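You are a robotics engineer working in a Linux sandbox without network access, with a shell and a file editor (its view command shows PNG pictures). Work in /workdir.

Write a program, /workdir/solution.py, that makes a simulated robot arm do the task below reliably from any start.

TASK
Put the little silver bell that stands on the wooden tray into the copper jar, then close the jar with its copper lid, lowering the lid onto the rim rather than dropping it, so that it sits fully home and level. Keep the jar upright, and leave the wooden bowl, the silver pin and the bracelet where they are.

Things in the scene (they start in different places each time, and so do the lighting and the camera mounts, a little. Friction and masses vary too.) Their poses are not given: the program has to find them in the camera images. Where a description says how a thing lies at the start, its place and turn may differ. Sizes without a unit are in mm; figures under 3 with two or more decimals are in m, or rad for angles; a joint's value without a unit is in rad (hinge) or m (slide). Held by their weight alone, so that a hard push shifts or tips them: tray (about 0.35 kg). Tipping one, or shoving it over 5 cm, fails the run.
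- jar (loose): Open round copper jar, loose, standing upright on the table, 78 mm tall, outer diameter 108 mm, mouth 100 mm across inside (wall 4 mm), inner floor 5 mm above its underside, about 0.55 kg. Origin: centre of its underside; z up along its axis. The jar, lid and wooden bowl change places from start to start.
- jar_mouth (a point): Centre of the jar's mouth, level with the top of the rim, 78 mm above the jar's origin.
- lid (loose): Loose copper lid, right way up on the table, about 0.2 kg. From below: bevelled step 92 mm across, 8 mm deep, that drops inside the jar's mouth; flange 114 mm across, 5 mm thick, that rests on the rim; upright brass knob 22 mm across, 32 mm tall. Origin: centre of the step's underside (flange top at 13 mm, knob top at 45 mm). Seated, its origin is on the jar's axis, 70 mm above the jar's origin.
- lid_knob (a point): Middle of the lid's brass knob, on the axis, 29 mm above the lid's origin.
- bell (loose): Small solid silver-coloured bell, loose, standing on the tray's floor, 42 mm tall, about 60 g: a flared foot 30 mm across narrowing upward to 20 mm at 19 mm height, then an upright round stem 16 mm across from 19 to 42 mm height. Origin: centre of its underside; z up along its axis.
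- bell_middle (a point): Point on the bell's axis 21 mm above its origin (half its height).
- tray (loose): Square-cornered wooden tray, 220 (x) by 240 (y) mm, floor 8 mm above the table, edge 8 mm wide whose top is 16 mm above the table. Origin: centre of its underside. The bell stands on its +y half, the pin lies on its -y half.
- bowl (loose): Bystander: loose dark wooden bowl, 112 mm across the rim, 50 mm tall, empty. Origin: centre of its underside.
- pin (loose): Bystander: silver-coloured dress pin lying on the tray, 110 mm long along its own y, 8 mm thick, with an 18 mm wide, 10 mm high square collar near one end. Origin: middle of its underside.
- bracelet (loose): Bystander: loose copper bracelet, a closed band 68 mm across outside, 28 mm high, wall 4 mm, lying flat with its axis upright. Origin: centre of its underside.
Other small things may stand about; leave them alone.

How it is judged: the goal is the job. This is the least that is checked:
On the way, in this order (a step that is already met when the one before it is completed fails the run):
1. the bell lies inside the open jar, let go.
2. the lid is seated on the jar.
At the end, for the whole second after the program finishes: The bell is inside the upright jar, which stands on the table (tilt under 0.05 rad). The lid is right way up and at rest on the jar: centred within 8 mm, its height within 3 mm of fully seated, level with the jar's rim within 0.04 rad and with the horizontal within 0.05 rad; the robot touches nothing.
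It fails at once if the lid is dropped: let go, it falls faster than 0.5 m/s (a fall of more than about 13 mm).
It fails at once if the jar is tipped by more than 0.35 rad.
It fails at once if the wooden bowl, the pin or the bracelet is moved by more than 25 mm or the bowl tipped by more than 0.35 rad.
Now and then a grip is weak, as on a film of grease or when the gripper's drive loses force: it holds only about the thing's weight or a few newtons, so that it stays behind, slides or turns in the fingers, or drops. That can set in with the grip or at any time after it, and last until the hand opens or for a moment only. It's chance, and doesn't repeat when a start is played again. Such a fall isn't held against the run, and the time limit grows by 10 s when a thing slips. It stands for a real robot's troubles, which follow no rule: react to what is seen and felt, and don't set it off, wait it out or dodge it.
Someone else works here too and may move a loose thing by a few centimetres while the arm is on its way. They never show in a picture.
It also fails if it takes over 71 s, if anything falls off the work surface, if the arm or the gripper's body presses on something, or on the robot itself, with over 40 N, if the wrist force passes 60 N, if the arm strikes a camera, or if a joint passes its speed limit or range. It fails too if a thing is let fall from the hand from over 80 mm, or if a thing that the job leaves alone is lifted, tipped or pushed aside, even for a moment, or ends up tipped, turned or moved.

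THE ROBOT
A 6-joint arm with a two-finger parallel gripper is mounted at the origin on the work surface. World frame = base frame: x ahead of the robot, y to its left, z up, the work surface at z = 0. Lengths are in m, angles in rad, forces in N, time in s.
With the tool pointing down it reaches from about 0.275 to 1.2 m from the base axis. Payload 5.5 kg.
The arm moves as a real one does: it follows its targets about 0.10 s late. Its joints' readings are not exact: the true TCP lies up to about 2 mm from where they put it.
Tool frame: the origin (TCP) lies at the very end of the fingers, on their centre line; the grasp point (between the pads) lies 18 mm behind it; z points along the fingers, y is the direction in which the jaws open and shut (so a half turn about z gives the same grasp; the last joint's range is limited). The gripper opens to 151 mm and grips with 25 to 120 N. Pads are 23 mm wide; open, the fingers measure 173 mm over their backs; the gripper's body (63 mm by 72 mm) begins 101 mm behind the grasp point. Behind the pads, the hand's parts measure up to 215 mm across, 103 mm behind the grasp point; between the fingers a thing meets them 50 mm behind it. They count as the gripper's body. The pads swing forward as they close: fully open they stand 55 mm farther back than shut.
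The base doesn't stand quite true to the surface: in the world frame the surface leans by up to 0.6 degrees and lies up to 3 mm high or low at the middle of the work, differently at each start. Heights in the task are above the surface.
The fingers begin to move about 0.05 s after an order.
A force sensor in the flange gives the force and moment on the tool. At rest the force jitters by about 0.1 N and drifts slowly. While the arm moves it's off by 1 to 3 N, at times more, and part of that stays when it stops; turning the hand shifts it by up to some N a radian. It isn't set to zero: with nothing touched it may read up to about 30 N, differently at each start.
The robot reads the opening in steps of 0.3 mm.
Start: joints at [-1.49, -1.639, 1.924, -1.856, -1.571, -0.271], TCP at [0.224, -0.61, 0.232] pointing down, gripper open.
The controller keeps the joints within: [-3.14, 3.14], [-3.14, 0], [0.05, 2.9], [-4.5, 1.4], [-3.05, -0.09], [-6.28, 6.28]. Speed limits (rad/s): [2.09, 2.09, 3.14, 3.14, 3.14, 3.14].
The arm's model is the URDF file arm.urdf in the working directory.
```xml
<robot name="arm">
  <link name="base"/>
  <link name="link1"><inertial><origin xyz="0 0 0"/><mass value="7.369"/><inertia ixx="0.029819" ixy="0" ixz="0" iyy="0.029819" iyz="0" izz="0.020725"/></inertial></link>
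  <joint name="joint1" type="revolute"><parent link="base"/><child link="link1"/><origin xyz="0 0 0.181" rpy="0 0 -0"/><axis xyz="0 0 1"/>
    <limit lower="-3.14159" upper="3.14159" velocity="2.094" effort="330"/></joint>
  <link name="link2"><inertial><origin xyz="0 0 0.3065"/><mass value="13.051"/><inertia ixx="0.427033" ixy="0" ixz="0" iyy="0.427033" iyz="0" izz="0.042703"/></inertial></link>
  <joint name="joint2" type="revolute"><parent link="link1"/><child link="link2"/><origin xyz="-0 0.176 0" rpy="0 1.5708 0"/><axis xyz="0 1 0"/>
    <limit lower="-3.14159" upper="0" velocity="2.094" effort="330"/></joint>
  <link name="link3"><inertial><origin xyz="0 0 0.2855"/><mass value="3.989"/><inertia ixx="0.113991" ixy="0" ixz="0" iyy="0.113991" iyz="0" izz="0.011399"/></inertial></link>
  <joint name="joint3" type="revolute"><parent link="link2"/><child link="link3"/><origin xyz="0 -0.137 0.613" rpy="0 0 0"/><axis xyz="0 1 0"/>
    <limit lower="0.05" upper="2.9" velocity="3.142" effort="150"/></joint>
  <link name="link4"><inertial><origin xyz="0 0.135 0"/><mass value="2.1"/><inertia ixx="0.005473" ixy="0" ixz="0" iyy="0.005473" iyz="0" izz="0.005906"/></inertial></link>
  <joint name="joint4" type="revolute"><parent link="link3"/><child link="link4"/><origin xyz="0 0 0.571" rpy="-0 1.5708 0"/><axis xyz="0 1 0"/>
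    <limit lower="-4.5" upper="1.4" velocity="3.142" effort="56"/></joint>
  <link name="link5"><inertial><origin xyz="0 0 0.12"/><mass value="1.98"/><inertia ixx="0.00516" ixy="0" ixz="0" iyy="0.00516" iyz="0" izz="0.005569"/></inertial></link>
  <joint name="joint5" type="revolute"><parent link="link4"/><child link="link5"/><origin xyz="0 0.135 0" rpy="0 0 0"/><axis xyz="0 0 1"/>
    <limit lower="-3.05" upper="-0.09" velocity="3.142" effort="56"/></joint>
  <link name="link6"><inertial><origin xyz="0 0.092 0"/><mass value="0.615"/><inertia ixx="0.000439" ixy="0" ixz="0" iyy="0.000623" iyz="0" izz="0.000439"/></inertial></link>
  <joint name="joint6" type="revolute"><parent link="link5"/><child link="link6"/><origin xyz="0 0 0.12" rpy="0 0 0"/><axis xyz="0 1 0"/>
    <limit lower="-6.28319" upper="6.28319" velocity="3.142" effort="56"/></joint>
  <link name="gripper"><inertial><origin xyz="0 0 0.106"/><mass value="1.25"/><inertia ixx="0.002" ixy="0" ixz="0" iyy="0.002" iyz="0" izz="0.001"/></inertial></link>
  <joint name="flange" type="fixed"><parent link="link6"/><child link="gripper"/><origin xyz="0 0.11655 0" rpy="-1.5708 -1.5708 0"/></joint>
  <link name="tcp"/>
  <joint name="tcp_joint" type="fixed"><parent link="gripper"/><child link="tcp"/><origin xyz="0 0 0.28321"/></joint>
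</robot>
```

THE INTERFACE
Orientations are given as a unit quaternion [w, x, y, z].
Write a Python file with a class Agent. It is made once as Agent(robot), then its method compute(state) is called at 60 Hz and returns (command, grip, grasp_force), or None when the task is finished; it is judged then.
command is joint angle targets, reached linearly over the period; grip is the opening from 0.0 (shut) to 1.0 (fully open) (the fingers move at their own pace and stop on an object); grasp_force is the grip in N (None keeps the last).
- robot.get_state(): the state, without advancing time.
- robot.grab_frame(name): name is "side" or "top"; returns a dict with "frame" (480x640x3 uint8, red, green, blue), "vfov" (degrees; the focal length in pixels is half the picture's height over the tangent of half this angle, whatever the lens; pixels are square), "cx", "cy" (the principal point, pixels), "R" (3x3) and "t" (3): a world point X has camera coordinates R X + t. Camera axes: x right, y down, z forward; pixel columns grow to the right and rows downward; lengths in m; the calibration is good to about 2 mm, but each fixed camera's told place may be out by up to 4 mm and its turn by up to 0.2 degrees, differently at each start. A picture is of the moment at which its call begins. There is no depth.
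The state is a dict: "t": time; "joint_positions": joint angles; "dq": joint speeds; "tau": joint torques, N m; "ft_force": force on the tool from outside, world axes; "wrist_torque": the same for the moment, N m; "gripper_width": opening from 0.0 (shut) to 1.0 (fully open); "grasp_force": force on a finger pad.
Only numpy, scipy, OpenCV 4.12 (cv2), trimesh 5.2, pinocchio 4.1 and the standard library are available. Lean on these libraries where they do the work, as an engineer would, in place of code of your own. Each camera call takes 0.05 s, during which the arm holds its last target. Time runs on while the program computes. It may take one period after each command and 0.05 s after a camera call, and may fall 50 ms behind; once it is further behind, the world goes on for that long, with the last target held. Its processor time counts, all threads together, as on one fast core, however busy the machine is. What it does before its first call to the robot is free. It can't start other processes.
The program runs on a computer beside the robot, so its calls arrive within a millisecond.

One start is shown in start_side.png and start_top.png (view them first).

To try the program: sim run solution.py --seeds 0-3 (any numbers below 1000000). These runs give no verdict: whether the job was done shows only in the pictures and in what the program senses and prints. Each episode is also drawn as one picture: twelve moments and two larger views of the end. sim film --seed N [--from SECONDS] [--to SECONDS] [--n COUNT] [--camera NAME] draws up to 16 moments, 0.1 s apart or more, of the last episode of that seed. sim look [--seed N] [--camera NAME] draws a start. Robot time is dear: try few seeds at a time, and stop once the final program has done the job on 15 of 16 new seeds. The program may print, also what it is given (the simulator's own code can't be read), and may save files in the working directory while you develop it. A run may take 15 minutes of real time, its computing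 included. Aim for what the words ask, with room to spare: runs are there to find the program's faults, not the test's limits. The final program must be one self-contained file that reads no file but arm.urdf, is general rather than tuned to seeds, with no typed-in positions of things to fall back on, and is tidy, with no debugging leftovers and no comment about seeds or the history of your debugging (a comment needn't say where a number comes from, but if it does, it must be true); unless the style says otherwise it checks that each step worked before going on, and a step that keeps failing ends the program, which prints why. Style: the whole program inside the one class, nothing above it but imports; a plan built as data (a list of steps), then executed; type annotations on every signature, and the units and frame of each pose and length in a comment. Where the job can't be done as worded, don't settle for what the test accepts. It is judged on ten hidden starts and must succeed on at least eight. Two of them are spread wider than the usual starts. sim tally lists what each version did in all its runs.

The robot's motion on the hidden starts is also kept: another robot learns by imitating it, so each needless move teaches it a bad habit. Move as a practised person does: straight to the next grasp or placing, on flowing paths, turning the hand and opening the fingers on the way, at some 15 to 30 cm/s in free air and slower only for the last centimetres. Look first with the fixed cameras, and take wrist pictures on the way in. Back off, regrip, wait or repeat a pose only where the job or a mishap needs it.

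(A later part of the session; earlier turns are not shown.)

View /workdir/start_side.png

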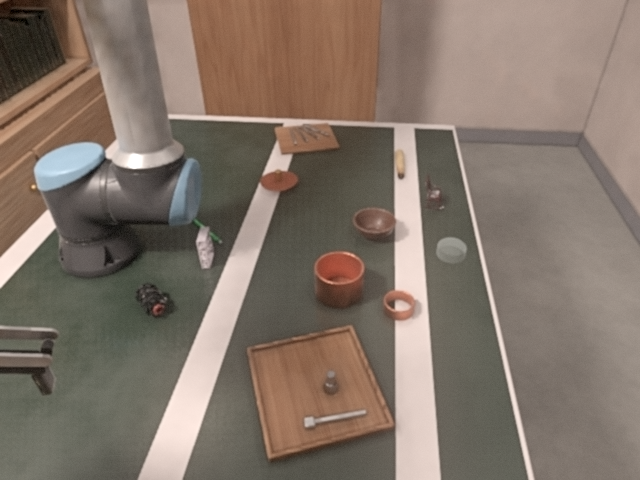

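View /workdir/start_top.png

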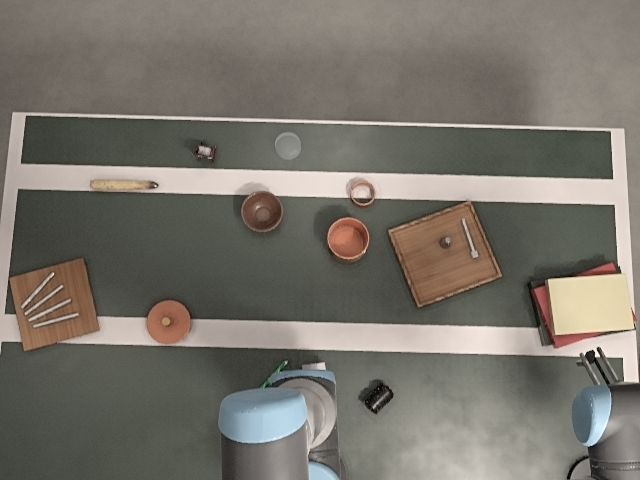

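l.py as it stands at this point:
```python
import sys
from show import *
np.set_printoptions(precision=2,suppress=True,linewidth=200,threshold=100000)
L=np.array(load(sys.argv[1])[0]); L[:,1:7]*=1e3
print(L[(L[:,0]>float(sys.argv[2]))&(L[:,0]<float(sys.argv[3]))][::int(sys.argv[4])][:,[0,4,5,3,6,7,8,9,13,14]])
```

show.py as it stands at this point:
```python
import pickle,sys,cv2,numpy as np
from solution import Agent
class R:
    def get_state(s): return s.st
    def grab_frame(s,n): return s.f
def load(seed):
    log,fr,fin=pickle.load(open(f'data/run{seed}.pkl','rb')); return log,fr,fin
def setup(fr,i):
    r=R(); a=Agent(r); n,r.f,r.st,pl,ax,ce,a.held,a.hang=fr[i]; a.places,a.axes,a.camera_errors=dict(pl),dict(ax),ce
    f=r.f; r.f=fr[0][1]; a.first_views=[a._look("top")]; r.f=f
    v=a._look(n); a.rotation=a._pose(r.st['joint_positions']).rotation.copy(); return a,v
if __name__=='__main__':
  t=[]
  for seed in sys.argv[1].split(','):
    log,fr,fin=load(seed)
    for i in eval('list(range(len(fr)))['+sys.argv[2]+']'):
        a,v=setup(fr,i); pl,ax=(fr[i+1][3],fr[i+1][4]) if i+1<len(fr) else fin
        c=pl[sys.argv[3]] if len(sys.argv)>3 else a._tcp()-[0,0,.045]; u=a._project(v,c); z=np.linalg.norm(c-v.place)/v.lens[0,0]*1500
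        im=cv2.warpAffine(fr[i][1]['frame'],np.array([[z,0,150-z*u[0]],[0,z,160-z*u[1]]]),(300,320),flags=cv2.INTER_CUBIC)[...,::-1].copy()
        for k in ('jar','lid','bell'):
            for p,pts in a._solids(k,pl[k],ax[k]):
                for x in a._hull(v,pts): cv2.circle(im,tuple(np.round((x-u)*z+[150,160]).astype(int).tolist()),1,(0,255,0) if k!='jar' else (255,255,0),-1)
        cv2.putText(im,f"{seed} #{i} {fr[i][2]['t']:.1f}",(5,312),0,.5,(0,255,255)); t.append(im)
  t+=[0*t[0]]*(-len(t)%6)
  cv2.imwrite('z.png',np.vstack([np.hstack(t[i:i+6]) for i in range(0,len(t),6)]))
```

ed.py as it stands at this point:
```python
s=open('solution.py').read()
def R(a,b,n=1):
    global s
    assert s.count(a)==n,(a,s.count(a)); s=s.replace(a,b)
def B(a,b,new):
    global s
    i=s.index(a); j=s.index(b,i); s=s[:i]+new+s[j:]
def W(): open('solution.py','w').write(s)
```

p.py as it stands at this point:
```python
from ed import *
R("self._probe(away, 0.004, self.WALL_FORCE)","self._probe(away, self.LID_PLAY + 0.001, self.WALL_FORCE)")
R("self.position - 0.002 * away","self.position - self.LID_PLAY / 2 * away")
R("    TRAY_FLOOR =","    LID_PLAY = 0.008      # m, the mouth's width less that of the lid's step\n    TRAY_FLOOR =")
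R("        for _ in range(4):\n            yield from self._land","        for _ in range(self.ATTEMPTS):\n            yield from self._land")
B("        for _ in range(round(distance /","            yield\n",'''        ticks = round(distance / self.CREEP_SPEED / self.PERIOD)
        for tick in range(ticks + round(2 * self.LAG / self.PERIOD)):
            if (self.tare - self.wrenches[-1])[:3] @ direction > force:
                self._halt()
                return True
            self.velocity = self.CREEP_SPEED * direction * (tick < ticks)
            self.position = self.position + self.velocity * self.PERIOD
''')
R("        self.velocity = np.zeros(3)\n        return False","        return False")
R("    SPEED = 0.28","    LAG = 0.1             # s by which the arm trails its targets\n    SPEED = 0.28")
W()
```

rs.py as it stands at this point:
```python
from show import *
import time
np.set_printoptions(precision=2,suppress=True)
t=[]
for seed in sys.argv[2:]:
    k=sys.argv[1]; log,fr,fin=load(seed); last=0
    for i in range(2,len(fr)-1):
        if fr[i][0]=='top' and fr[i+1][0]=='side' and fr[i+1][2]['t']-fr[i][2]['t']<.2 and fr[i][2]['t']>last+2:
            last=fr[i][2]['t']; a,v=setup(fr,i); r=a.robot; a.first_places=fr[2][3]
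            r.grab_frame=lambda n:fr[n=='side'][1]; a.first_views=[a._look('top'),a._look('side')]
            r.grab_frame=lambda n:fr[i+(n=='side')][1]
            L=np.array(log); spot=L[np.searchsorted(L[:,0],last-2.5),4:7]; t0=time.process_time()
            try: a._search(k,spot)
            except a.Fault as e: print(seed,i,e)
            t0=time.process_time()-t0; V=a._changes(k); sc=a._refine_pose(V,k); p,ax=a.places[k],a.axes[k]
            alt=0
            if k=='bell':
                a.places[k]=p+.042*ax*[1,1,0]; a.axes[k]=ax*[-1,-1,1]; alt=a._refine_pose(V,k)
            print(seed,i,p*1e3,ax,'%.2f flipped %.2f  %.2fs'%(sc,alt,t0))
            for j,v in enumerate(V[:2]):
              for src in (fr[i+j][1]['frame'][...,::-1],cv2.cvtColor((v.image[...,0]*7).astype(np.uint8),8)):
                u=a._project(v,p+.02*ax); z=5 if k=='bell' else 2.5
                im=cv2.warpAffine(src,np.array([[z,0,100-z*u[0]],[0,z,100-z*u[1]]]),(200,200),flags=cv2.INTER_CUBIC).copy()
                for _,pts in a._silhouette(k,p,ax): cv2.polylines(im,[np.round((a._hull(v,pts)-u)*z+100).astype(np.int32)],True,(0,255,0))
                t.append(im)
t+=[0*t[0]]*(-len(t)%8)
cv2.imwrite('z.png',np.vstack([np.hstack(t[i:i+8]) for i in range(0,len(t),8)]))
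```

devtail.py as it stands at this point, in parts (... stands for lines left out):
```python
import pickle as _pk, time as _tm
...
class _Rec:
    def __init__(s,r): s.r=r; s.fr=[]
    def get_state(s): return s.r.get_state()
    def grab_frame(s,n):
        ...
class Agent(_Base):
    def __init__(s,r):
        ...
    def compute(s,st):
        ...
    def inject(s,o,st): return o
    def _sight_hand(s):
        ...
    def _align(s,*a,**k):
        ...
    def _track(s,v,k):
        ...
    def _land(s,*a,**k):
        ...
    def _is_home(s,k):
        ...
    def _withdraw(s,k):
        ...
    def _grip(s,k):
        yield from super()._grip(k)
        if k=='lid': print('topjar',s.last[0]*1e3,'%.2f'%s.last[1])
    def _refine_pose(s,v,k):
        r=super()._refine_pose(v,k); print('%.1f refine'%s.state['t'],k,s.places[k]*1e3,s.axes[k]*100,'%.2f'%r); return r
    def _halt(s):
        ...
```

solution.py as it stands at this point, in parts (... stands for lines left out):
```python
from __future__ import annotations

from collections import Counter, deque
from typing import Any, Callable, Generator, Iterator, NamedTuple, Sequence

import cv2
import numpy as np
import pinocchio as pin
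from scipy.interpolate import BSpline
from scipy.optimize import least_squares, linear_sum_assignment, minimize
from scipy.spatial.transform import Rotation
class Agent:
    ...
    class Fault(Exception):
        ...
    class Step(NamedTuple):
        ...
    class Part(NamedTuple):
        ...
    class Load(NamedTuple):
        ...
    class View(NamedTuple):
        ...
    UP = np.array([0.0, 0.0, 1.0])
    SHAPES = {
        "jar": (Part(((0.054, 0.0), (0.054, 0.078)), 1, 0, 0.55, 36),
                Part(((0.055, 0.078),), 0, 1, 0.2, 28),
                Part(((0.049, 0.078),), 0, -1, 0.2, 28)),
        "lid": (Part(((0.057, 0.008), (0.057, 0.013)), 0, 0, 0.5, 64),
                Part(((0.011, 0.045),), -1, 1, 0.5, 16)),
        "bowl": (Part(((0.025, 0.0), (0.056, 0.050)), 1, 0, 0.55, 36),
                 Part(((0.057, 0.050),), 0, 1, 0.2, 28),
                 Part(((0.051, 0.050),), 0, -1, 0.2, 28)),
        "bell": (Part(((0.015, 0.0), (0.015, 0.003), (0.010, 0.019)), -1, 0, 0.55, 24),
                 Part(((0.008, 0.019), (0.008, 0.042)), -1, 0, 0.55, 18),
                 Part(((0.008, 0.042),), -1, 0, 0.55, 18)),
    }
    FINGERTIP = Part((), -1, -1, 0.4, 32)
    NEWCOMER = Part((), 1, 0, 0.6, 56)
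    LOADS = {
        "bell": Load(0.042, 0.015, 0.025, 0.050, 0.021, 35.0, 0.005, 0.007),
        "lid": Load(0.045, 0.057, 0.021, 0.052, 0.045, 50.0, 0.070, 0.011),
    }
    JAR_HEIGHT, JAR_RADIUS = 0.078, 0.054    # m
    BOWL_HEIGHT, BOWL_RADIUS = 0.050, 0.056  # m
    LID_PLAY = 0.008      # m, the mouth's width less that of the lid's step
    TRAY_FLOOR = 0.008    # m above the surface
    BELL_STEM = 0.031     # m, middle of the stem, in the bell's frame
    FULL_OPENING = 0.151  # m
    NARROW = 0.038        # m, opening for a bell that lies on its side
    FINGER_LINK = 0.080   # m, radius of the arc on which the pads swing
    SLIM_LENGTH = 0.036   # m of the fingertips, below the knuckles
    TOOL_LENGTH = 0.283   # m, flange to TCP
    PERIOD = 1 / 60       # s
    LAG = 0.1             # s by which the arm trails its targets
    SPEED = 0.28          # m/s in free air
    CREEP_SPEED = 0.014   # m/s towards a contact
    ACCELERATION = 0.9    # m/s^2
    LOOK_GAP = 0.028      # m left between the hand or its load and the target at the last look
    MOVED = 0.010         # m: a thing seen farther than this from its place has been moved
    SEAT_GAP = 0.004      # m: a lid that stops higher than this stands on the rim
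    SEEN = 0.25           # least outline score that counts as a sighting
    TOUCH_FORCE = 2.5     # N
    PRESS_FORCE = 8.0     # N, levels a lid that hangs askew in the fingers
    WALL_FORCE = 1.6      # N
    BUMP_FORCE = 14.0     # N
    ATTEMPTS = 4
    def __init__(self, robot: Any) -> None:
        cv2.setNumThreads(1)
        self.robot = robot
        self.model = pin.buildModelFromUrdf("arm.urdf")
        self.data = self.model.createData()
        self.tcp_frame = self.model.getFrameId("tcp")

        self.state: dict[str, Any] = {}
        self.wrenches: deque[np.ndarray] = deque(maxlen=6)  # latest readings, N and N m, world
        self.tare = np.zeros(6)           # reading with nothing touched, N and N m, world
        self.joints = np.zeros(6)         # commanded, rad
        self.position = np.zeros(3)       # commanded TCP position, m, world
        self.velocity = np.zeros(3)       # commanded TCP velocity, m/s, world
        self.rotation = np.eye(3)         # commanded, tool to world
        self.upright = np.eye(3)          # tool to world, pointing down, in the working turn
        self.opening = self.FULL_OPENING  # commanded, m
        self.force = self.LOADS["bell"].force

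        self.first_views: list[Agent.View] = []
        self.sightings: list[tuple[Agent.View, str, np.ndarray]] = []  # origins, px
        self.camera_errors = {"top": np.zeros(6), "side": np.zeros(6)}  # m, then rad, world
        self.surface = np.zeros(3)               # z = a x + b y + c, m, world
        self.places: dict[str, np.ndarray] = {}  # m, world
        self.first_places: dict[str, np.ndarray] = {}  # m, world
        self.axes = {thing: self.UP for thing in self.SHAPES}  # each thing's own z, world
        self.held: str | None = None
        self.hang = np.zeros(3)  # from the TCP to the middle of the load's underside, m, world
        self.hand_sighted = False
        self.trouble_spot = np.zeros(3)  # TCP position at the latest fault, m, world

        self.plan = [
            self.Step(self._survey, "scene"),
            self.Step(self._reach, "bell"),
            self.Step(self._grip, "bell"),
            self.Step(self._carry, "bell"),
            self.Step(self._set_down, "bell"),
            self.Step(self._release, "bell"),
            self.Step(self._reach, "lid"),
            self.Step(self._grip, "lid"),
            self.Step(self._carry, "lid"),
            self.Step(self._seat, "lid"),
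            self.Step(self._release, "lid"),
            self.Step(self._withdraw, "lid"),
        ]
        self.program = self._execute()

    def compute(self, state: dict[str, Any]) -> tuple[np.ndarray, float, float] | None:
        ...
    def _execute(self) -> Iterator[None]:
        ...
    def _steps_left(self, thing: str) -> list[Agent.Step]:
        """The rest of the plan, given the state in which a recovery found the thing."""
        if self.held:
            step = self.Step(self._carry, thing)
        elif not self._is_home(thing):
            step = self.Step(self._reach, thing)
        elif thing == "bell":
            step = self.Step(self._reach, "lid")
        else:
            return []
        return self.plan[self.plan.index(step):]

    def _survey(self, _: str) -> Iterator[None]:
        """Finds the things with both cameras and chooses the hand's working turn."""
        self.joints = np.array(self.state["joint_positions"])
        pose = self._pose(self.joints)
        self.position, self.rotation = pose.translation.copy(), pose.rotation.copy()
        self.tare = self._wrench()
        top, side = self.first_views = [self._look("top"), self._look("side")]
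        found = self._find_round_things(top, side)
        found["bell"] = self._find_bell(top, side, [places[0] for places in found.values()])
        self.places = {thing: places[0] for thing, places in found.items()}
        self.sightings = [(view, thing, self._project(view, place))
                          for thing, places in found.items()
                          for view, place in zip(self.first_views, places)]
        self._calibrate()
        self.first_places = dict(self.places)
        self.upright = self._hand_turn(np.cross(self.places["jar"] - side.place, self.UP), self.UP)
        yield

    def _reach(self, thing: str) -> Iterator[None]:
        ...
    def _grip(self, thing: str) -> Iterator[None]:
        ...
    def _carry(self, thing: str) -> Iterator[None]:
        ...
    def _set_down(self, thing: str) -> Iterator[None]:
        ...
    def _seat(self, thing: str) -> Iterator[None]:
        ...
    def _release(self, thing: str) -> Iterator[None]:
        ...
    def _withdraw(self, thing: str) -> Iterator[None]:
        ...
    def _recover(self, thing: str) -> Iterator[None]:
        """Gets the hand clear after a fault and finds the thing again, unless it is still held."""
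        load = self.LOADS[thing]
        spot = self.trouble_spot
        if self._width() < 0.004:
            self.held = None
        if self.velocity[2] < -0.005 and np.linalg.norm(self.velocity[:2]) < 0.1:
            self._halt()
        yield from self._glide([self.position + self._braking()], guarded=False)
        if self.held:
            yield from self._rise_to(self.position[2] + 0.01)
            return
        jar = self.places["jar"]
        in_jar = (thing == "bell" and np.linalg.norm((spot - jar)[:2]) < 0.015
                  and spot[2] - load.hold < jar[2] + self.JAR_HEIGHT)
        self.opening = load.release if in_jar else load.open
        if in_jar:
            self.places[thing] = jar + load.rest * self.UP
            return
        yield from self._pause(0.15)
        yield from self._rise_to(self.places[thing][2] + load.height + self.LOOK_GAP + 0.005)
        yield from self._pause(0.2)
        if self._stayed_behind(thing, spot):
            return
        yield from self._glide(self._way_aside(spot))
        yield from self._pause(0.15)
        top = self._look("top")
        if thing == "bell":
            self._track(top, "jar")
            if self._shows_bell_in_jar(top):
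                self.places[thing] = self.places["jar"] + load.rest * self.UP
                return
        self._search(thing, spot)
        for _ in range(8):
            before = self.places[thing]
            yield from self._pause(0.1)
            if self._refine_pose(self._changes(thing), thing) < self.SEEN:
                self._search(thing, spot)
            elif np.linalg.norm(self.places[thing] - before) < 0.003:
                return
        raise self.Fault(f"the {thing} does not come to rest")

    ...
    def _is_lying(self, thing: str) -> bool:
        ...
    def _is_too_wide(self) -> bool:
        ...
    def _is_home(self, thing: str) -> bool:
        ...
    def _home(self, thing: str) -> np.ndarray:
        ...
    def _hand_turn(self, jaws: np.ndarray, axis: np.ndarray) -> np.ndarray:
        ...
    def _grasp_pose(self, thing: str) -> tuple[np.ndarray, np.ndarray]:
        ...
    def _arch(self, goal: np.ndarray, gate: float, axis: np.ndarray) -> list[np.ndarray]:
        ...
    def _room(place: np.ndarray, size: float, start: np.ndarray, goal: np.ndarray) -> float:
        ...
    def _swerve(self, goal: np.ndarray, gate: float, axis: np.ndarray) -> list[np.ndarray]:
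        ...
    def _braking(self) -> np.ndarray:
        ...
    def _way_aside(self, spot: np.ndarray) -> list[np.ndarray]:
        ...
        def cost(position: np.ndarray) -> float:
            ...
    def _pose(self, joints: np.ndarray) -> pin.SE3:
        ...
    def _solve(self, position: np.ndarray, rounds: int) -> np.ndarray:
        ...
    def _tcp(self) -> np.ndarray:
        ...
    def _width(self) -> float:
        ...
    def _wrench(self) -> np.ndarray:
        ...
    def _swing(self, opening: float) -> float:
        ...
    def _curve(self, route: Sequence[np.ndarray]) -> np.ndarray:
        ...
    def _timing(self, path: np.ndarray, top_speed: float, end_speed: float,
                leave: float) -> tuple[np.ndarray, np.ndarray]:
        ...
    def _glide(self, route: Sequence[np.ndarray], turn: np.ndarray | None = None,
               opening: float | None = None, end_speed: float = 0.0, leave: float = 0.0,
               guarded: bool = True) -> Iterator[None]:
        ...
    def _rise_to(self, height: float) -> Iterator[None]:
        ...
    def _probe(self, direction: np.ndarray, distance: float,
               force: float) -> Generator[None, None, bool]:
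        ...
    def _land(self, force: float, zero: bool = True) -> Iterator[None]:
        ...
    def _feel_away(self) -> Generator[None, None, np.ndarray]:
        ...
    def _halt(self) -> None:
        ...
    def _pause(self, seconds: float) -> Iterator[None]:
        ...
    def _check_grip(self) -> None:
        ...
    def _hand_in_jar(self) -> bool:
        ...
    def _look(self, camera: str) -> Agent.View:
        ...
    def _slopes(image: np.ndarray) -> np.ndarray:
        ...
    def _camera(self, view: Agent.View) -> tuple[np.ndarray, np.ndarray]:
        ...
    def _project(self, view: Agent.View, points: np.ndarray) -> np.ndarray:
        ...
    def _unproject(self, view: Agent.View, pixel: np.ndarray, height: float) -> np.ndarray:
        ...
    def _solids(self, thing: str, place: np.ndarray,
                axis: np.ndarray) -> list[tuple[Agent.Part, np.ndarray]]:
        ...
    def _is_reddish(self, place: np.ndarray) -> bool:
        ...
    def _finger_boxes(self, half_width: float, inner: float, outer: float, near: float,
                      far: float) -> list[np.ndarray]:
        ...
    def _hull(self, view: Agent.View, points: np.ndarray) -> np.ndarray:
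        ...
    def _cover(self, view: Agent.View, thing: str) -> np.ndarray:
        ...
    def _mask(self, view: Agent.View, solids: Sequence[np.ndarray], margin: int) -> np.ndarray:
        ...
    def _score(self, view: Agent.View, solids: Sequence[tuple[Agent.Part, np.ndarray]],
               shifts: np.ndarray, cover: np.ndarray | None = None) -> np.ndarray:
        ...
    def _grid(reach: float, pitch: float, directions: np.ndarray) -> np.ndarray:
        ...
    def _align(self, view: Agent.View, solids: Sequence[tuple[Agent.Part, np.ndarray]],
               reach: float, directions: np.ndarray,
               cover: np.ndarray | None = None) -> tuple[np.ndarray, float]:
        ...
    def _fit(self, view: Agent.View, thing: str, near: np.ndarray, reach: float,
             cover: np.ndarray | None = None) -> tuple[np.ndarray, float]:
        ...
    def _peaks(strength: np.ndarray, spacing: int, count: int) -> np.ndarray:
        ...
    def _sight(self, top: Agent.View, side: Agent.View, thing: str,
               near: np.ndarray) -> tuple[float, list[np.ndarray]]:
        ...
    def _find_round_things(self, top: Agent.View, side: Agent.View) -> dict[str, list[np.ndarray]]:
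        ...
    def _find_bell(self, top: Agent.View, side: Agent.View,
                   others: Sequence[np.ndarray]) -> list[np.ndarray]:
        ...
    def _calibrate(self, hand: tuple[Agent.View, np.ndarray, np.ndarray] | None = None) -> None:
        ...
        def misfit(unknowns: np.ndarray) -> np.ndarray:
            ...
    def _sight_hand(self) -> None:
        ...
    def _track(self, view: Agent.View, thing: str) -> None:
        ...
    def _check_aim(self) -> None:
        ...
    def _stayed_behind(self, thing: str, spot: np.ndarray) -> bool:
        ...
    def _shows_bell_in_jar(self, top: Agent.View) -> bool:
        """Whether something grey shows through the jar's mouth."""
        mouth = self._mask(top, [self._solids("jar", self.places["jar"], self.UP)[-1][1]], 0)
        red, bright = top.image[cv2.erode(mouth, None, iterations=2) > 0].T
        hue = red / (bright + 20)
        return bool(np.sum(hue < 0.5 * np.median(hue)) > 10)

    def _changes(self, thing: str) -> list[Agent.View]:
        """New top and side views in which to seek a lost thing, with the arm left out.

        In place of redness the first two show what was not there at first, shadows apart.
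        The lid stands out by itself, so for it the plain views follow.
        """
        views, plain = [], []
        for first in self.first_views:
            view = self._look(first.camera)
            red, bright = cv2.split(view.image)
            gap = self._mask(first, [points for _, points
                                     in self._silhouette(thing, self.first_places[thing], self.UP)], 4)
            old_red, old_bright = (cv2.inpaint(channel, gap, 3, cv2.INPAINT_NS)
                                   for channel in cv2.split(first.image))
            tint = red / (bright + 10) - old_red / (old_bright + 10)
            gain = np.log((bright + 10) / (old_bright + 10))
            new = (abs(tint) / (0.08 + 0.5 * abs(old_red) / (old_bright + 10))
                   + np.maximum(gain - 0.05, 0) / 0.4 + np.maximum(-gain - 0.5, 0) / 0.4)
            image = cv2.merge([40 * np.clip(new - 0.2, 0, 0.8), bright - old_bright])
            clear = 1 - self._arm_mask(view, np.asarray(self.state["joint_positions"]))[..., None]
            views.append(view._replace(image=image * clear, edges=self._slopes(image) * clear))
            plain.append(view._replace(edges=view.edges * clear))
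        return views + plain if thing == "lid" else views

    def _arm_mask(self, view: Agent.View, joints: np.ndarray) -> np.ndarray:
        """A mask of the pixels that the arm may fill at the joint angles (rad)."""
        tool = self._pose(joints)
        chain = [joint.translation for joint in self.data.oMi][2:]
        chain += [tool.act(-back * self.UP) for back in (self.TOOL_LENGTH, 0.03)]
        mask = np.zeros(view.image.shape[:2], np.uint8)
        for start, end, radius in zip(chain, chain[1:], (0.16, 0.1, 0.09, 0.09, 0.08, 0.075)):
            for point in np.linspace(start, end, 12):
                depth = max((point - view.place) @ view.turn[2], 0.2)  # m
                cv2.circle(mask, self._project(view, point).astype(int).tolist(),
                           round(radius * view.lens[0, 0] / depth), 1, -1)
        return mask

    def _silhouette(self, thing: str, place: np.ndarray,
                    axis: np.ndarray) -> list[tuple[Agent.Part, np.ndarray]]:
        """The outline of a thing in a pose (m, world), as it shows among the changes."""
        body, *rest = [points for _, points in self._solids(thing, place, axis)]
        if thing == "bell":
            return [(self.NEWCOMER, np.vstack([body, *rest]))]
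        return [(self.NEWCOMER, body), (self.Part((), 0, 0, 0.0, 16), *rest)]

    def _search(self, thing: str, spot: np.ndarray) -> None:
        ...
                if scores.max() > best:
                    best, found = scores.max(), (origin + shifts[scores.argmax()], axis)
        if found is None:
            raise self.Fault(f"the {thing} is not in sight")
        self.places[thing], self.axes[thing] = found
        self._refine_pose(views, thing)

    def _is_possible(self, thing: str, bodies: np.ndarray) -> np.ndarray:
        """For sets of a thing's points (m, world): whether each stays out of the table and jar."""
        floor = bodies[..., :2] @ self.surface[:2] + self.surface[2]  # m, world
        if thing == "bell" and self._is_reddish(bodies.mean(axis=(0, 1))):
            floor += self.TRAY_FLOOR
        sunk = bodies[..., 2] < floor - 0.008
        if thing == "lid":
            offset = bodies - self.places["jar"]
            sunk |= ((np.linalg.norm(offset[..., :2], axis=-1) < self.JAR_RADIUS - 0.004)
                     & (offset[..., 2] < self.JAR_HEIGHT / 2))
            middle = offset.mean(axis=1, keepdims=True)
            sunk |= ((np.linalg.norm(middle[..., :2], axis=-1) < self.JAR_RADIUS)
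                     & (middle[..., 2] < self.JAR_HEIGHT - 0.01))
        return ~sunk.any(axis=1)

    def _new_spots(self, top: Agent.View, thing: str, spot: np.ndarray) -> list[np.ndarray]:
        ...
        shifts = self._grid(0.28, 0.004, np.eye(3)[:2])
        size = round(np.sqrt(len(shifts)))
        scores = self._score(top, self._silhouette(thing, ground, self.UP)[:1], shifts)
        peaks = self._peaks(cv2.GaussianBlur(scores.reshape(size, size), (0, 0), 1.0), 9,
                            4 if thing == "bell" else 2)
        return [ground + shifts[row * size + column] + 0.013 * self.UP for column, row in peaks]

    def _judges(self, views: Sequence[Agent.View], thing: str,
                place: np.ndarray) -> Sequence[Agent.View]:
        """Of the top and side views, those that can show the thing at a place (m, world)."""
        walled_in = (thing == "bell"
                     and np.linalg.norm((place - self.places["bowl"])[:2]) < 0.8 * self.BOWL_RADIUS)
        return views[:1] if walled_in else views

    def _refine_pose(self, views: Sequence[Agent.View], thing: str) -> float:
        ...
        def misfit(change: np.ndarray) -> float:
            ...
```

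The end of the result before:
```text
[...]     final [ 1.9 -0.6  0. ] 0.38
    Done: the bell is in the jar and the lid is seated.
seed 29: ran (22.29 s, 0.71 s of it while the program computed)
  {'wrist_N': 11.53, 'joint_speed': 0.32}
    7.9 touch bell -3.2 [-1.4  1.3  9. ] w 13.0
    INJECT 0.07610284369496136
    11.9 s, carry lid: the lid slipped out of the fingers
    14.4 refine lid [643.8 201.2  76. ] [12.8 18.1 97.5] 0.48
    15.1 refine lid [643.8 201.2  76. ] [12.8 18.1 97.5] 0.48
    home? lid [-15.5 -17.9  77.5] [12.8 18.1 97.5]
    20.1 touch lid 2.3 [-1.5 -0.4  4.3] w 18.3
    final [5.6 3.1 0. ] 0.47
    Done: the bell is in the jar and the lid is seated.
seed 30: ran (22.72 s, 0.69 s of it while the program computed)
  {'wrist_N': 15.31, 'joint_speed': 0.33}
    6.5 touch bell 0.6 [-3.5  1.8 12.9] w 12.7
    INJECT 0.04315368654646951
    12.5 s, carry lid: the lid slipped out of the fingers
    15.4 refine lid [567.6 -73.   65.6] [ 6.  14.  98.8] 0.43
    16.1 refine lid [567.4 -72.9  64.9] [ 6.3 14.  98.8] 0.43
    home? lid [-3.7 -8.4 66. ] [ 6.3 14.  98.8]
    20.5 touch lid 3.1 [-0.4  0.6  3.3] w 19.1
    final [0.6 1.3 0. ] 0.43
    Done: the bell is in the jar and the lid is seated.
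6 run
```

```bash
cd /workdir; for i in 24 25 26 27 28 29 30; do cp data/run$i.pkl data/runl$i.pkl; done; python3 l.py 27 22.2 23.9 4;  python3 l.py 27 30.8 32 4; python3 show.py 27 7:25:1 jar; cp z.png z2.png; OMP_NUM_THREADS=1 python3 rs.py lid l24 l25 l26 l27 l28 l29 l30
```

View /workdir/z2.png

```text
[[ 22.21 599.41 241.93 101.25 101.62  -6.24  -3.04   9.25  18.31  49.53]
 [ 22.27 599.41 241.94 101.25 101.62  -6.23  -2.79   8.97  18.31  49.54]
 [ 22.34 599.41 241.95 102.25 101.62  -6.28  -3.09   9.16  18.31  49.55]
 [ 22.41 599.29 241.95 103.92 101.9   -5.28  -2.36   6.65  18.31  49.63]
 [ 22.48 599.13 241.88 104.25 103.    -5.65  -3.38   3.81  18.31  49.83]
 [ 22.54 599.04 241.83 104.25 103.87  -5.71  -3.7    3.6   18.31  49.87]
 [ 22.61 599.02 241.82 104.25 104.12  -5.42  -3.58   3.19  18.31  49.88]
 [ 22.68 598.95 241.8  104.25 104.12  -5.57  -3.43   3.23  18.31  49.88]
 [ 22.74 598.93 241.8  104.25 104.1   -5.47  -3.46   3.01  18.31  49.88]
 [ 22.81 598.8  241.53 104.25 104.09  -5.6   -3.31   3.22  18.31  49.88]
 [ 22.88 598.49 240.85 104.25 104.08  -5.31  -3.61   2.89  18.31  49.88]
 [ 22.94 598.13 240.02 104.25 104.09  -5.42  -3.45   2.9   18.31  49.88]
 [ 23.01 597.76 239.17 104.25 104.1   -5.56  -3.32   2.53  18.31  49.88]
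 [ 23.07 597.38 238.31 104.25 104.09  -5.38  -3.22   3.32  18.31  49.88]
 [ 23.14 597.01 237.46 104.25 104.09  -5.31  -3.43   3.48  18.31  49.88]
 [ 23.21 596.63 236.61 104.25 104.09  -5.29  -3.12   3.74  18.31  49.88]
 [ 23.27 596.24 235.76 104.25 104.08  -5.18  -3.2    3.59  18.31  49.88]
 [ 23.34 595.87 234.91 104.25 104.09  -5.24  -2.9    3.14  18.31  49.88]
 [ 23.41 595.5  234.06 104.25 104.1   -5.38  -3.23   3.64  18.31  49.88]
 [ 23.48 595.3  233.62 104.25 104.09  -5.33  -2.96   3.78  18.31  49.88]
 [ 23.54 595.26 233.5  104.25 104.1   -5.68  -2.95   3.6   18.31  49.88]
 [ 23.61 595.26 233.49 103.31 104.09  -5.34  -2.77   3.79  18.31  49.88]
 [ 23.68 595.34 233.48 102.38 103.71  -5.57  -2.97   4.56  18.31  49.92]
 [ 23.74 595.44 233.46 101.45 102.99  -5.53  -3.71   6.37  18.31  49.97]
 [ 23.81 595.63 233.52 102.   102.3   -7.12  -2.84  11.95  18.31  50.32]
 [ 23.88 595.87 233.71 102.   102.02  -7.61  -2.03  13.33  18.31  50.31]]
[[ 30.81 599.62 241.9  104.03 101.98  -5.87  -3.03   7.13  18.31  50.02]
 [ 30.88 599.52 241.97 104.35 103.08  -5.64  -3.52   4.12  18.31  49.96]
 [ 30.94 599.46 241.93 104.35 103.98  -5.68  -3.56   3.75  18.31  49.94]
 [ 31.01 599.45 241.93 104.35 104.23  -5.69  -3.76   3.35  18.31  49.94]
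 [ 31.07 599.37 241.92 104.35 104.23  -5.49  -3.57   3.15  18.31  49.94]
 [ 31.14 599.35 241.91 104.35 104.2   -5.62  -3.52   3.44  18.31  49.94]
 [ 31.21 599.5  241.65 104.35 104.2   -5.81  -3.41   3.55  18.31  49.94]
 [ 31.27 599.9  241.02 104.35 104.18  -5.37  -3.65   3.27  18.31  49.94]
 [ 31.34 600.39 240.27 104.35 104.21  -5.38  -3.75   3.22  18.31  49.94]
 [ 31.41 600.89 239.49 104.35 104.21  -5.41  -3.6    3.25  18.31  49.94]
 [ 31.48 601.37 238.71 104.35 104.19  -6.39  -3.55   4.27  18.31  49.97]
 [ 31.54 601.77 237.98 104.17 104.18  -7.5   -3.11   4.58  18.31  50.03]
 [ 31.61 601.49 238.39 104.17 104.1   -5.59  -4.1    3.64  18.31  49.94]
 [ 31.68 600.52 239.8  104.17 104.03  -6.33  -4.     3.54  18.31  49.94]
 [ 31.74 599.66 241.09 103.24 103.99  -6.36  -3.03   3.57  18.31  49.95]
 [ 31.81 599.42 241.59 102.31 103.62  -5.6   -3.88   3.49  18.31  49.94]
 [ 31.88 599.38 241.71 101.37 102.84  -5.74  -3.86   5.74  18.31  50.06]
 [ 31.94 599.57 241.73 100.44 102.11  -6.03  -4.55   8.36  18.31  50.17]]
l24 8 [505.89  57.69  -0.33] [ 0.01 -0.01  1.  ] 0.53 flipped 0.00  0.54s
l25 8 [703.42  30.11  74.05] [ 0.09 -0.19  0.98] 0.46 flipped 0.00  0.53s
l26 11 [490.51 241.52  72.87] [-0.18  0.11  0.98] 0.45 flipped 0.00  0.54s
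l27 8 [588.94 230.94  80.44] [0.02 0.05 1.  ] 0.44 flipped 0.00  0.53s
l27 14 [585.62 227.87  79.32] [0.11 0.13 0.99] 0.44 flipped 0.00  0.52s
l28 9 [535.46 240.12  74.71] [-0.12  0.13  0.98] 0.42 flipped 0.00  0.53s
l29 8 [642.78 201.25  77.49] [0.15 0.17 0.97] 0.49 flipped 0.00  0.53s
l30 9 [565.36 -71.77  68.28] [0.12 0.1  0.99] 0.43 flipped 0.00  0.52s
```

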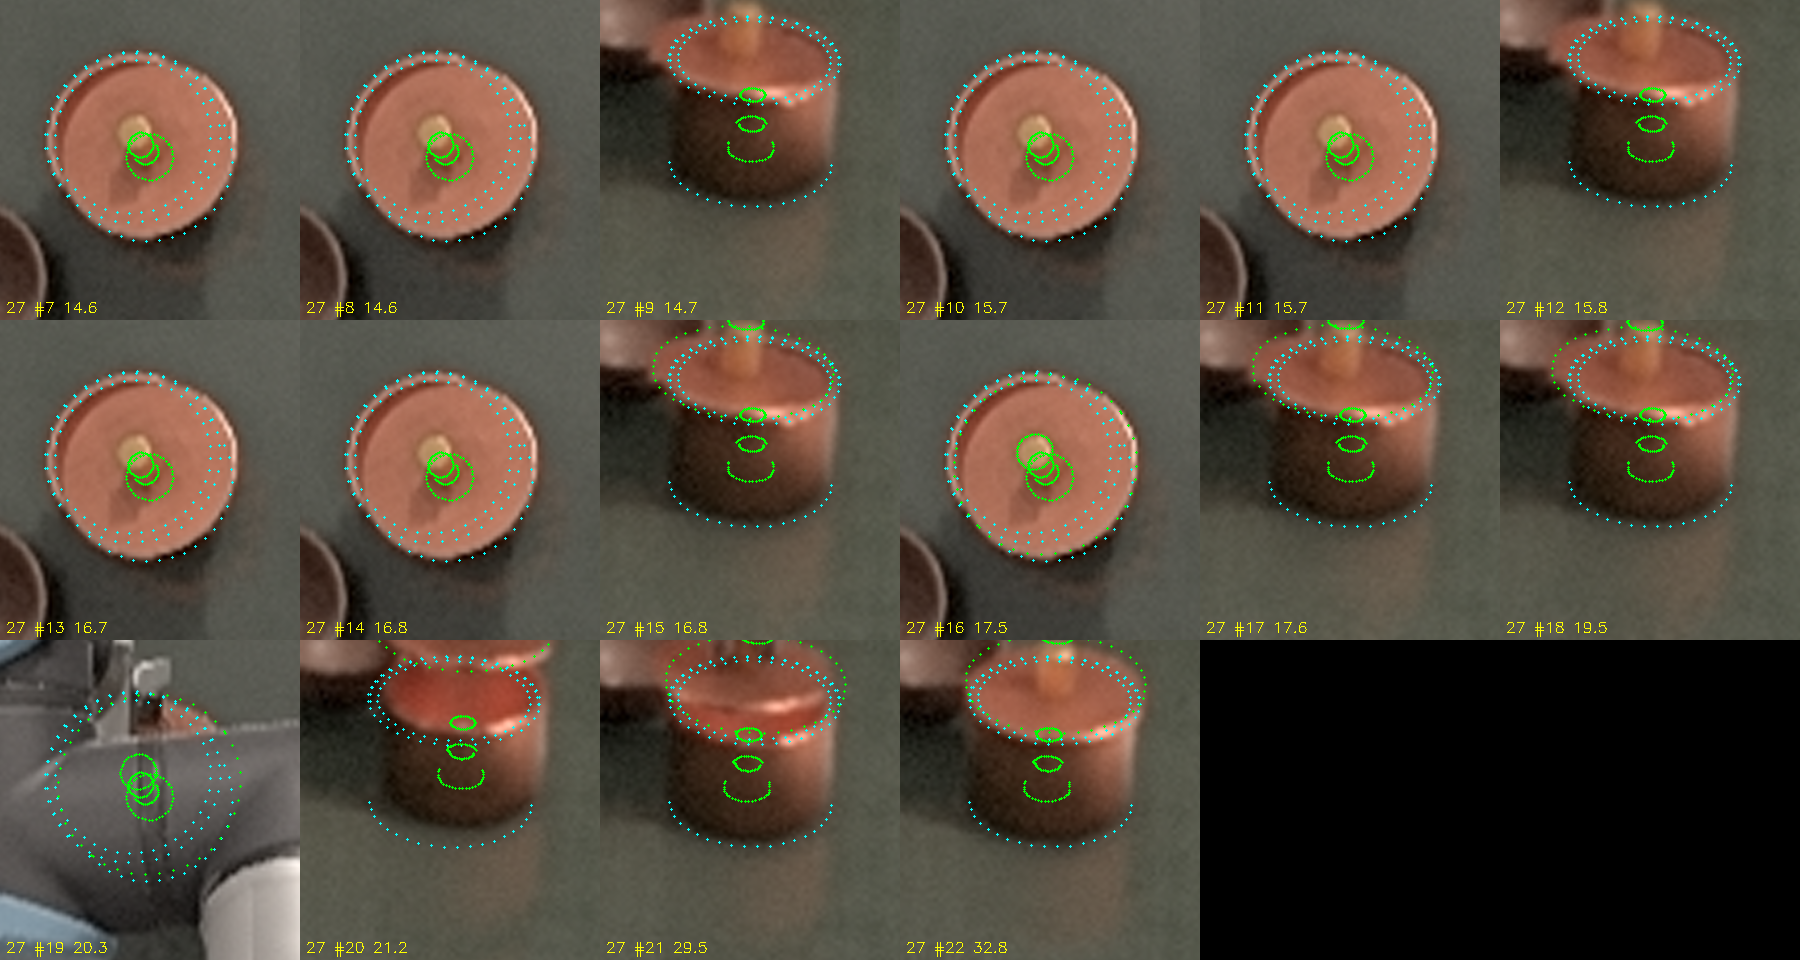

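```bash
cd /workdir; cat > p.py <<'E'
from ed import *
R("        edges: np.ndarray  # their slopes along the columns, then along the rows\n","        edges: np.ndarray  # their slopes along the columns, then along the rows\n        of_changes: bool = False\n")
R("edges=self._slopes(image) * clear))","edges=self._slopes(image) * clear,\n                                       of_changes=True))")
B('        body, *rest = [points','    def _search','''        parts = [points for _, points in self._solids(thing, place, axis)]
        return [(self.NEWCOMER, np.vstack(parts))]

    def _match(self, views: Sequence[Agent.View], thing: str, place: np.ndarray, axis: np.ndarray,
               shifts: np.ndarray) -> np.ndarray:
        """The mean score over the views of a thing in a pose, for each shift (m, world)."""
        silhouette, solids = self._silhouette(thing, place, axis), self._solids(thing, place, axis)
        solids += solids[-1:]  # the top of the knob tells most about the tilt
        return np.mean([self._score(view, silhouette if view.of_changes else solids, shifts)
                        for view in views], axis=0)

''')
B('                solids = self._silhouette(thing, origin, axis)','                if scores.max()','''                body = self._solids(thing, origin, axis)[0][1][::4]
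                scores = (self._match(judges, thing, origin, axis, shifts)
                          * self._is_possible(thing, body + shifts[:, None]))
''')
B('            solids = self._silhouette(thing, self.places[thing]','        simplex =','''            return 0.0005 * change @ change - self._match(judges, thing, self.places[thing],
                                                          self.axes[thing], np.zeros((1, 3)))[0]

''')
R("        judges = self._judges(views, thing, place)\n","        judges = self._judges(views, thing, place)[-2:]\n")
R("self._new_spots(top, thing, spot)","self._new_spots(views[::2], thing, spot)")
R("def _new_spots(self, top: Agent.View, thing: str, spot: np.ndarray) ->","def _new_spots(self, tops: Sequence[Agent.View], thing: str,\n                   spot: np.ndarray) ->")
R("self._score(top, self._silhouette(thing, ground, self.UP)[:1], shifts)","self._match(tops, thing, ground, self.UP, shifts)")
R('4 if thing == "bell" else 2','4 if thing == "bell" else 3')
R('''            return
        for _ in range(self.ATTEMPTS):''','''            return
        self.force = self.LIGHT_GRIP
        for _ in range(self.ATTEMPTS):''')
R("    PRESS_FORCE = 8.0     # N, levels a lid that hangs askew in the fingers\n","    LIGHT_GRIP = 25.0     # N\n    PRESS_FORCE = 11.0    # N, levels a lid that hangs askew in a light grip\n")
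R('''        yield from self._glide(route, end_speed=self.CREEP_SPEED)
''','''        try:
            yield from self._glide(route, end_speed=self.CREEP_SPEED)
        except self.Bump:
            if self.position[2] - self._home(thing)[2] > load.height - load.hold:
                raise
            # The load has slid down in the fingers and landed early.
            yield from self._rise_to(self.position[2] + 0.002)
            yield from self._pause(0.25)
''')
R('raise self.Fault("the hand met','raise self.Bump("the hand met')
R('''    class Step(''','''    class Bump(Fault):
        """The hand or its load met something unexpectedly."""

    class Step(''')
R("BUMP_FORCE = 14.0","BUMP_FORCE = 12.0")
W()
E
python3 p.py; export OMP_NUM_THREADS=1; python3 rs.py bell b12 b13 b15 c14 c15 c16; python3 rs.py lid l5 l6 l24 l25 l26 l27 l28 l29 l30
```

View /workdir/z.png

```text
b12 4 [597.13  10.87  16.25] [ 0.65  0.68 -0.32] 0.49 flipped 0.39  0.28s
b13 4 [ 530.5  -298.91   19.11] [-0.71 -0.67 -0.23] 0.42 flipped 0.37  0.27s
b13 9 [ 531.35 -300.49   13.46] [-0.76 -0.65 -0.02] 0.44 flipped 0.37  0.27s
b15 4 [ 469.51 -127.3     7.31] [ 0.54  0.84 -0.04] 0.43 flipped 0.37  0.26s
b15 9 [ 470.08 -126.73    5.36] [0.54 0.84 0.02] 0.45 flipped 0.37  0.26s
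b15 14 [ 474.28 -125.84   10.52] [ 0.41  0.88 -0.22] 0.43 flipped 0.36  0.25s
c14 5 [ 640.8  -112.09   14.62] [ 0.98  0.   -0.2 ] 0.58 flipped 0.43  0.27s
c15 5 [ 471.12 -366.26   18.1 ] [ 0.6  -0.78 -0.2 ] 0.42 flipped 0.36  0.24s
c16 5 [ 610.04 -182.16    7.72] [-0.03  0.02  1.  ] 0.37 flipped 0.37  0.24s
l5 10 [441.48 -12.13  74.81] [-0.16  0.05  0.99] 0.56 flipped 0.00  0.78s
l6 10 [576.72  92.52  75.95] [-0.16 -0.06  0.99] 0.50 flipped 0.00  0.80s
l24 8 [505.75  58.36  -1.65] [-0.01 -0.    1.  ] 0.63 flipped 0.00  0.81s
l25 8 [700.87  27.76  75.67] [ 0.17 -0.2   0.96] 0.61 flipped 0.00  0.77s
l26 11 [489.82 242.25  73.26] [-0.15  0.01  0.99] 0.46 flipped 0.00  0.77s
l27 8 [585.01 228.49  74.66] [0.15 0.12 0.98] 0.49 flipped 0.00  0.76s
l27 14 [588.19 232.38  76.01] [0.06 0.03 1.  ] 0.50 flipped 0.00  0.74s
l28 9 [528.42 242.49  73.73] [0.   0.05 1.  ] 0.46 flipped 0.00  0.75s
l29 8 [641.6  200.34  76.29] [0.19 0.19 0.96] 0.54 flipped 0.00  0.75s
l30 9 [571.16 -66.91  68.05] [-0.01 -0.    1.  ] 0.54 flipped 0.00  0.75s
```

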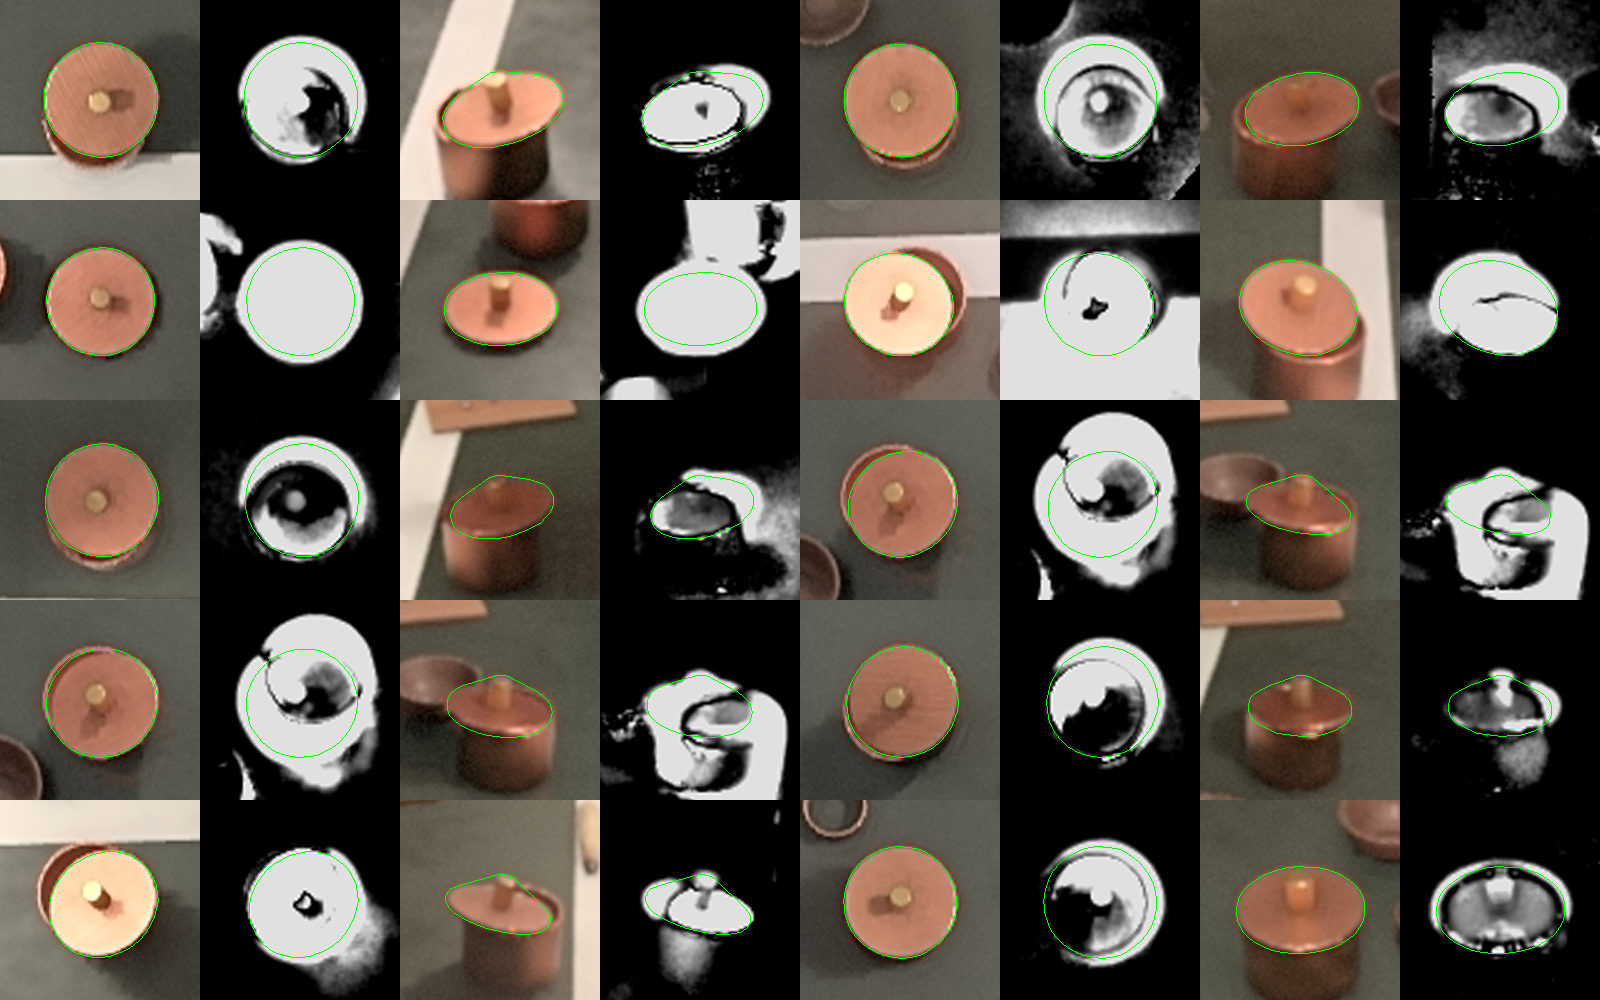

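```bash
cd /workdir; cat > p.py <<'E'
from ed import *
B('    def _changes(','    def _arm_mask','''    def _search_views(self, thing: str) -> list[Agent.View]:
        """New top and side views in which to seek a lost thing, with the arm left out."""
        views = []
        for first in self.first_views:
            view = self._look(first.camera)
            edges = self._slopes(self._changes(first, view)) if thing == "bell" else view.edges
            arm = self._arm_mask(view, np.asarray(self.state["joint_positions"]))
            views.append(view._replace(edges=edges * (1 - arm[..., None])))
        return views

    def _changes(self, first: Agent.View, view: Agent.View) -> np.ndarray:
        """For each pixel: how surely it shows something new, shadows apart; its gain in brightness."""
        red, bright = cv2.split(view.image)
        gap = self._mask(first, [points for _, points in self._solids("bell", self.bell_start, self.UP)], 4)
        old_red, old_bright = (cv2.inpaint(channel, gap, 3, cv2.INPAINT_NS)
                               for channel in cv2.split(first.image))
        hue, old_hue = red / (bright + 10), old_red / (old_bright + 10)
        gain = np.log((bright + 10) / (old_bright + 10))
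        new = (abs(hue - old_hue) / (0.08 + 0.5 * abs(old_hue))
               + np.maximum(gain - 0.05, 0) / 0.4 + np.maximum(-gain - 0.5, 0) / 0.4)
        return cv2.merge([40 * np.clip(new - 0.2, 0, 0.8), bright - old_bright])

''')
B('    def _silhouette(','    def _is_possible','''    def _match(self, views: Sequence[Agent.View], thing: str, place: np.ndarray, axis: np.ndarray,
               shifts: np.ndarray) -> np.ndarray:
        """The score in the search views of a thing in a pose, for each shift (all m, world)."""
        solids = self._solids(thing, place, axis)
        if thing == "bell":
            solids = [(self.NEWCOMER, np.vstack([points for _, points in solids]))]
            if np.linalg.norm((place - self.places["bowl"])[:2]) < 0.8 * self.BOWL_RADIUS:
                views = views[:1]
        else:
            solids += solids[-1:]  # the knob's top counts double: it tells most about the tilt
        return np.mean([self._score(view, solids, shifts) for view in views], axis=0)

    def _search(self, thing: str, spot: np.ndarray) -> None:
        """Finds a thing that was lost at `spot` (m, world), in whatever pose it has landed."""
        views = top, _ = self._search_views(thing)
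        tilts, heights = {"bell": ((1.74,), np.arange(-0.003, 0.025, 0.004)),
                          "lid": ((0.2, 0.45), np.arange(0.0, 0.085, 0.004))}[thing]  # rad, m
        axes = [self.UP] + [Rotation.from_euler("yz", (tilt, heading)).apply(self.UP) for tilt in tilts
                            for heading in np.arange(0, 2 * np.pi, 0.3 / np.sqrt(np.sin(tilt)))]
        scores, poses = [], []
        for centre in self._new_spots(top, thing, spot):
            pixel = self._project(top, centre)
            shifts = np.vstack([self._unproject(top, pixel, centre[2] + height) - centre
                                + self._grid(0.009, 0.003, np.eye(3)[:2]) for height in heights])
            for axis in axes:
                origin = centre - 0.013 * axis
                body = self._solids(thing, origin, axis)[0][1][::4]
                match = (self._match(views, thing, origin, axis, shifts)
                         * self._is_possible(thing, body + shifts[:, None]))
                scores.append(match.max())
                poses.append((origin + shifts[match.argmax()], axis))
        fits = [self._refine_pose(views, thing, *poses[index]) for index in np.argsort(scores)[-4:]]
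        if max(scores, default=0.0) < self.SEEN:
            raise self.Fault(f"the {thing} is not in sight")
        _, self.places[thing], self.axes[thing] = max(fits, key=itemgetter(0))

''')
R("def _new_spots(self, tops: Sequence[Agent.View], thing: str,\n                   spot: np.ndarray) ->","def _new_spots(self, top: Agent.View, thing: str, spot: np.ndarray) ->")
R("self._match(tops,","self._match([top],")
import ed
ed.s=ed.s[:ed.s.index('    def _judges')]+'''    def _refine_pose(self, views: Sequence[Agent.View], thing: str, place: np.ndarray,
                     axis: np.ndarray) -> tuple[float, np.ndarray, np.ndarray]:
        """The score, place (m, world) and axis (world) of the best pose near a given one."""

        def pose(change: np.ndarray) -> tuple[np.ndarray, np.ndarray]:
            return place + 0.003 * change[:3], pin.exp3(0.12 * change[3:]) @ axis

        def misfit(change: np.ndarray) -> float:
            return 0.001 * change @ change - self._match(views, thing, *pose(change), np.zeros((1, 3)))[0]

        simplex = np.vstack([np.zeros(6), np.eye(6)])
        best = minimize(misfit, simplex[0], method="Nelder-Mead",
                        options={"initial_simplex": simplex, "maxfev": 100})
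        return -best.fun, *pose(best.x)
'''
R("        of_changes: bool = False\n","")
R("from typing","from operator import itemgetter\nfrom typing")
R("self.first_places: dict[str, np.ndarray] = {}  # m, world","self.bell_start = np.zeros(3)            # m, world")
R("self.first_places = dict(self.places)",'self.bell_start = self.places["bell"]')
R('''            if self._refine_pose(self._changes(thing), thing) < self.SEEN:''','''            score, self.places[thing], self.axes[thing] = self._refine_pose(
                self._search_views(thing), thing, before, self.axes[thing])
            if score < self.SEEN:''')
R('''        top = self._look("top")
        if thing == "bell":
''','''        if thing == "bell":
            top = self._look("top")
''')
W()
E
python3 p.py; python3 - <<'E'
s=open('rs.py').read()
s=s.replace("a.first_places=fr[2][3]","a.bell_start=fr[2][3]['bell']").replace("V=a._changes(k); sc=a._refine_pose(V,k); p,ax=a.places[k],a.axes[k]","V=a._search_views(k); sc,p,ax=a._refine_pose(V,k,a.places[k],a.axes[k])")
s=s.replace("alt=0","alt=a._refine_pose(V,k,a.places['jar']+[0,0,.066],a.UP)[0]").replace("alt=a._refine_pose(V,k)","alt=a._refine_pose(V,k,a.places[k],a.axes[k])[0]").replace("_silhouette","_solids")
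open('rs.py','w').write(s)
s=open('devtail.py').read()
i=s.index("    def _refine_pose");j=s.index("    def _halt"); open('devtail.py','w').write(s[:i]+s[j:])
E
export OMP_NUM_THREADS=1; python3 rs.py bell b12 b13 b15 c14 c15 c16; python3 rs.py lid l5 l6 l24 l25 l26 l27 l28 l29 l30
```

```text
b12 4 [597.24  10.49  16.15] [ 0.65  0.7  -0.3 ] 0.49 flipped 0.38  0.31s
b13 4 [ 530.41 -298.77   18.6 ] [-0.71 -0.67 -0.21] 0.42 flipped 0.37  0.29s
b13 9 [ 531.32 -300.27   13.69] [-0.75 -0.66 -0.01] 0.44 flipped 0.38  0.29s
b15 4 [ 469.67 -127.18    5.74] [0.54 0.84 0.01] 0.44 flipped 0.36  0.29s
b15 9 [ 470.21 -126.85    5.48] [0.54 0.84 0.02] 0.45 flipped 0.36  0.28s
b15 14 [ 470.04 -126.99    5.71] [0.54 0.84 0.02] 0.44 flipped 0.36  0.29s
c14 5 [ 640.83 -112.06   14.83] [ 0.98  0.   -0.21] 0.58 flipped 0.42  0.28s
c15 5 [ 484.9  -400.82   17.12] [-0.18  0.98  0.01] 0.49 flipped 0.40  0.28s
c16 5 [ 609.79 -182.16    7.4 ] [-0.03  0.03  1.  ] 0.37 flipped 0.37  0.28s
l5 10 [438.82 -12.79  75.52] [-0.11  0.05  0.99] 0.56 flipped 0.48  0.56s
l6 10 [576.69  92.51  75.78] [-0.16 -0.06  0.99] 0.50 flipped 0.45  0.56s
l24 8 [505.92  58.51  -1.68] [-0.02 -0.01  1.  ] 0.63 flipped 0.46  0.54s
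l25 8 [700.91  27.71  75.61] [ 0.17 -0.2   0.97] 0.61 flipped 0.48  0.55s
l26 11 [489.87 242.35  73.28] [-0.15  0.01  0.99] 0.46 flipped 0.37  0.54s
l27 8 [588.38 232.35  76.08] [0.06 0.03 1.  ] 0.50 flipped 0.46  0.54s
l27 14 [588.15 232.29  76.44] [0.06 0.03 1.  ] 0.50 flipped 0.46  0.55s
l28 9 [528.47 242.5   73.69] [-0.    0.05  1.  ] 0.46 flipped 0.41  0.55s
l29 8 [641.52 200.25  76.39] [0.19 0.19 0.96] 0.54 flipped 0.47  0.55s
l30 9 [571.06 -67.03  67.96] [-0.  0.  1.] 0.54 flipped 0.54  0.54s
```

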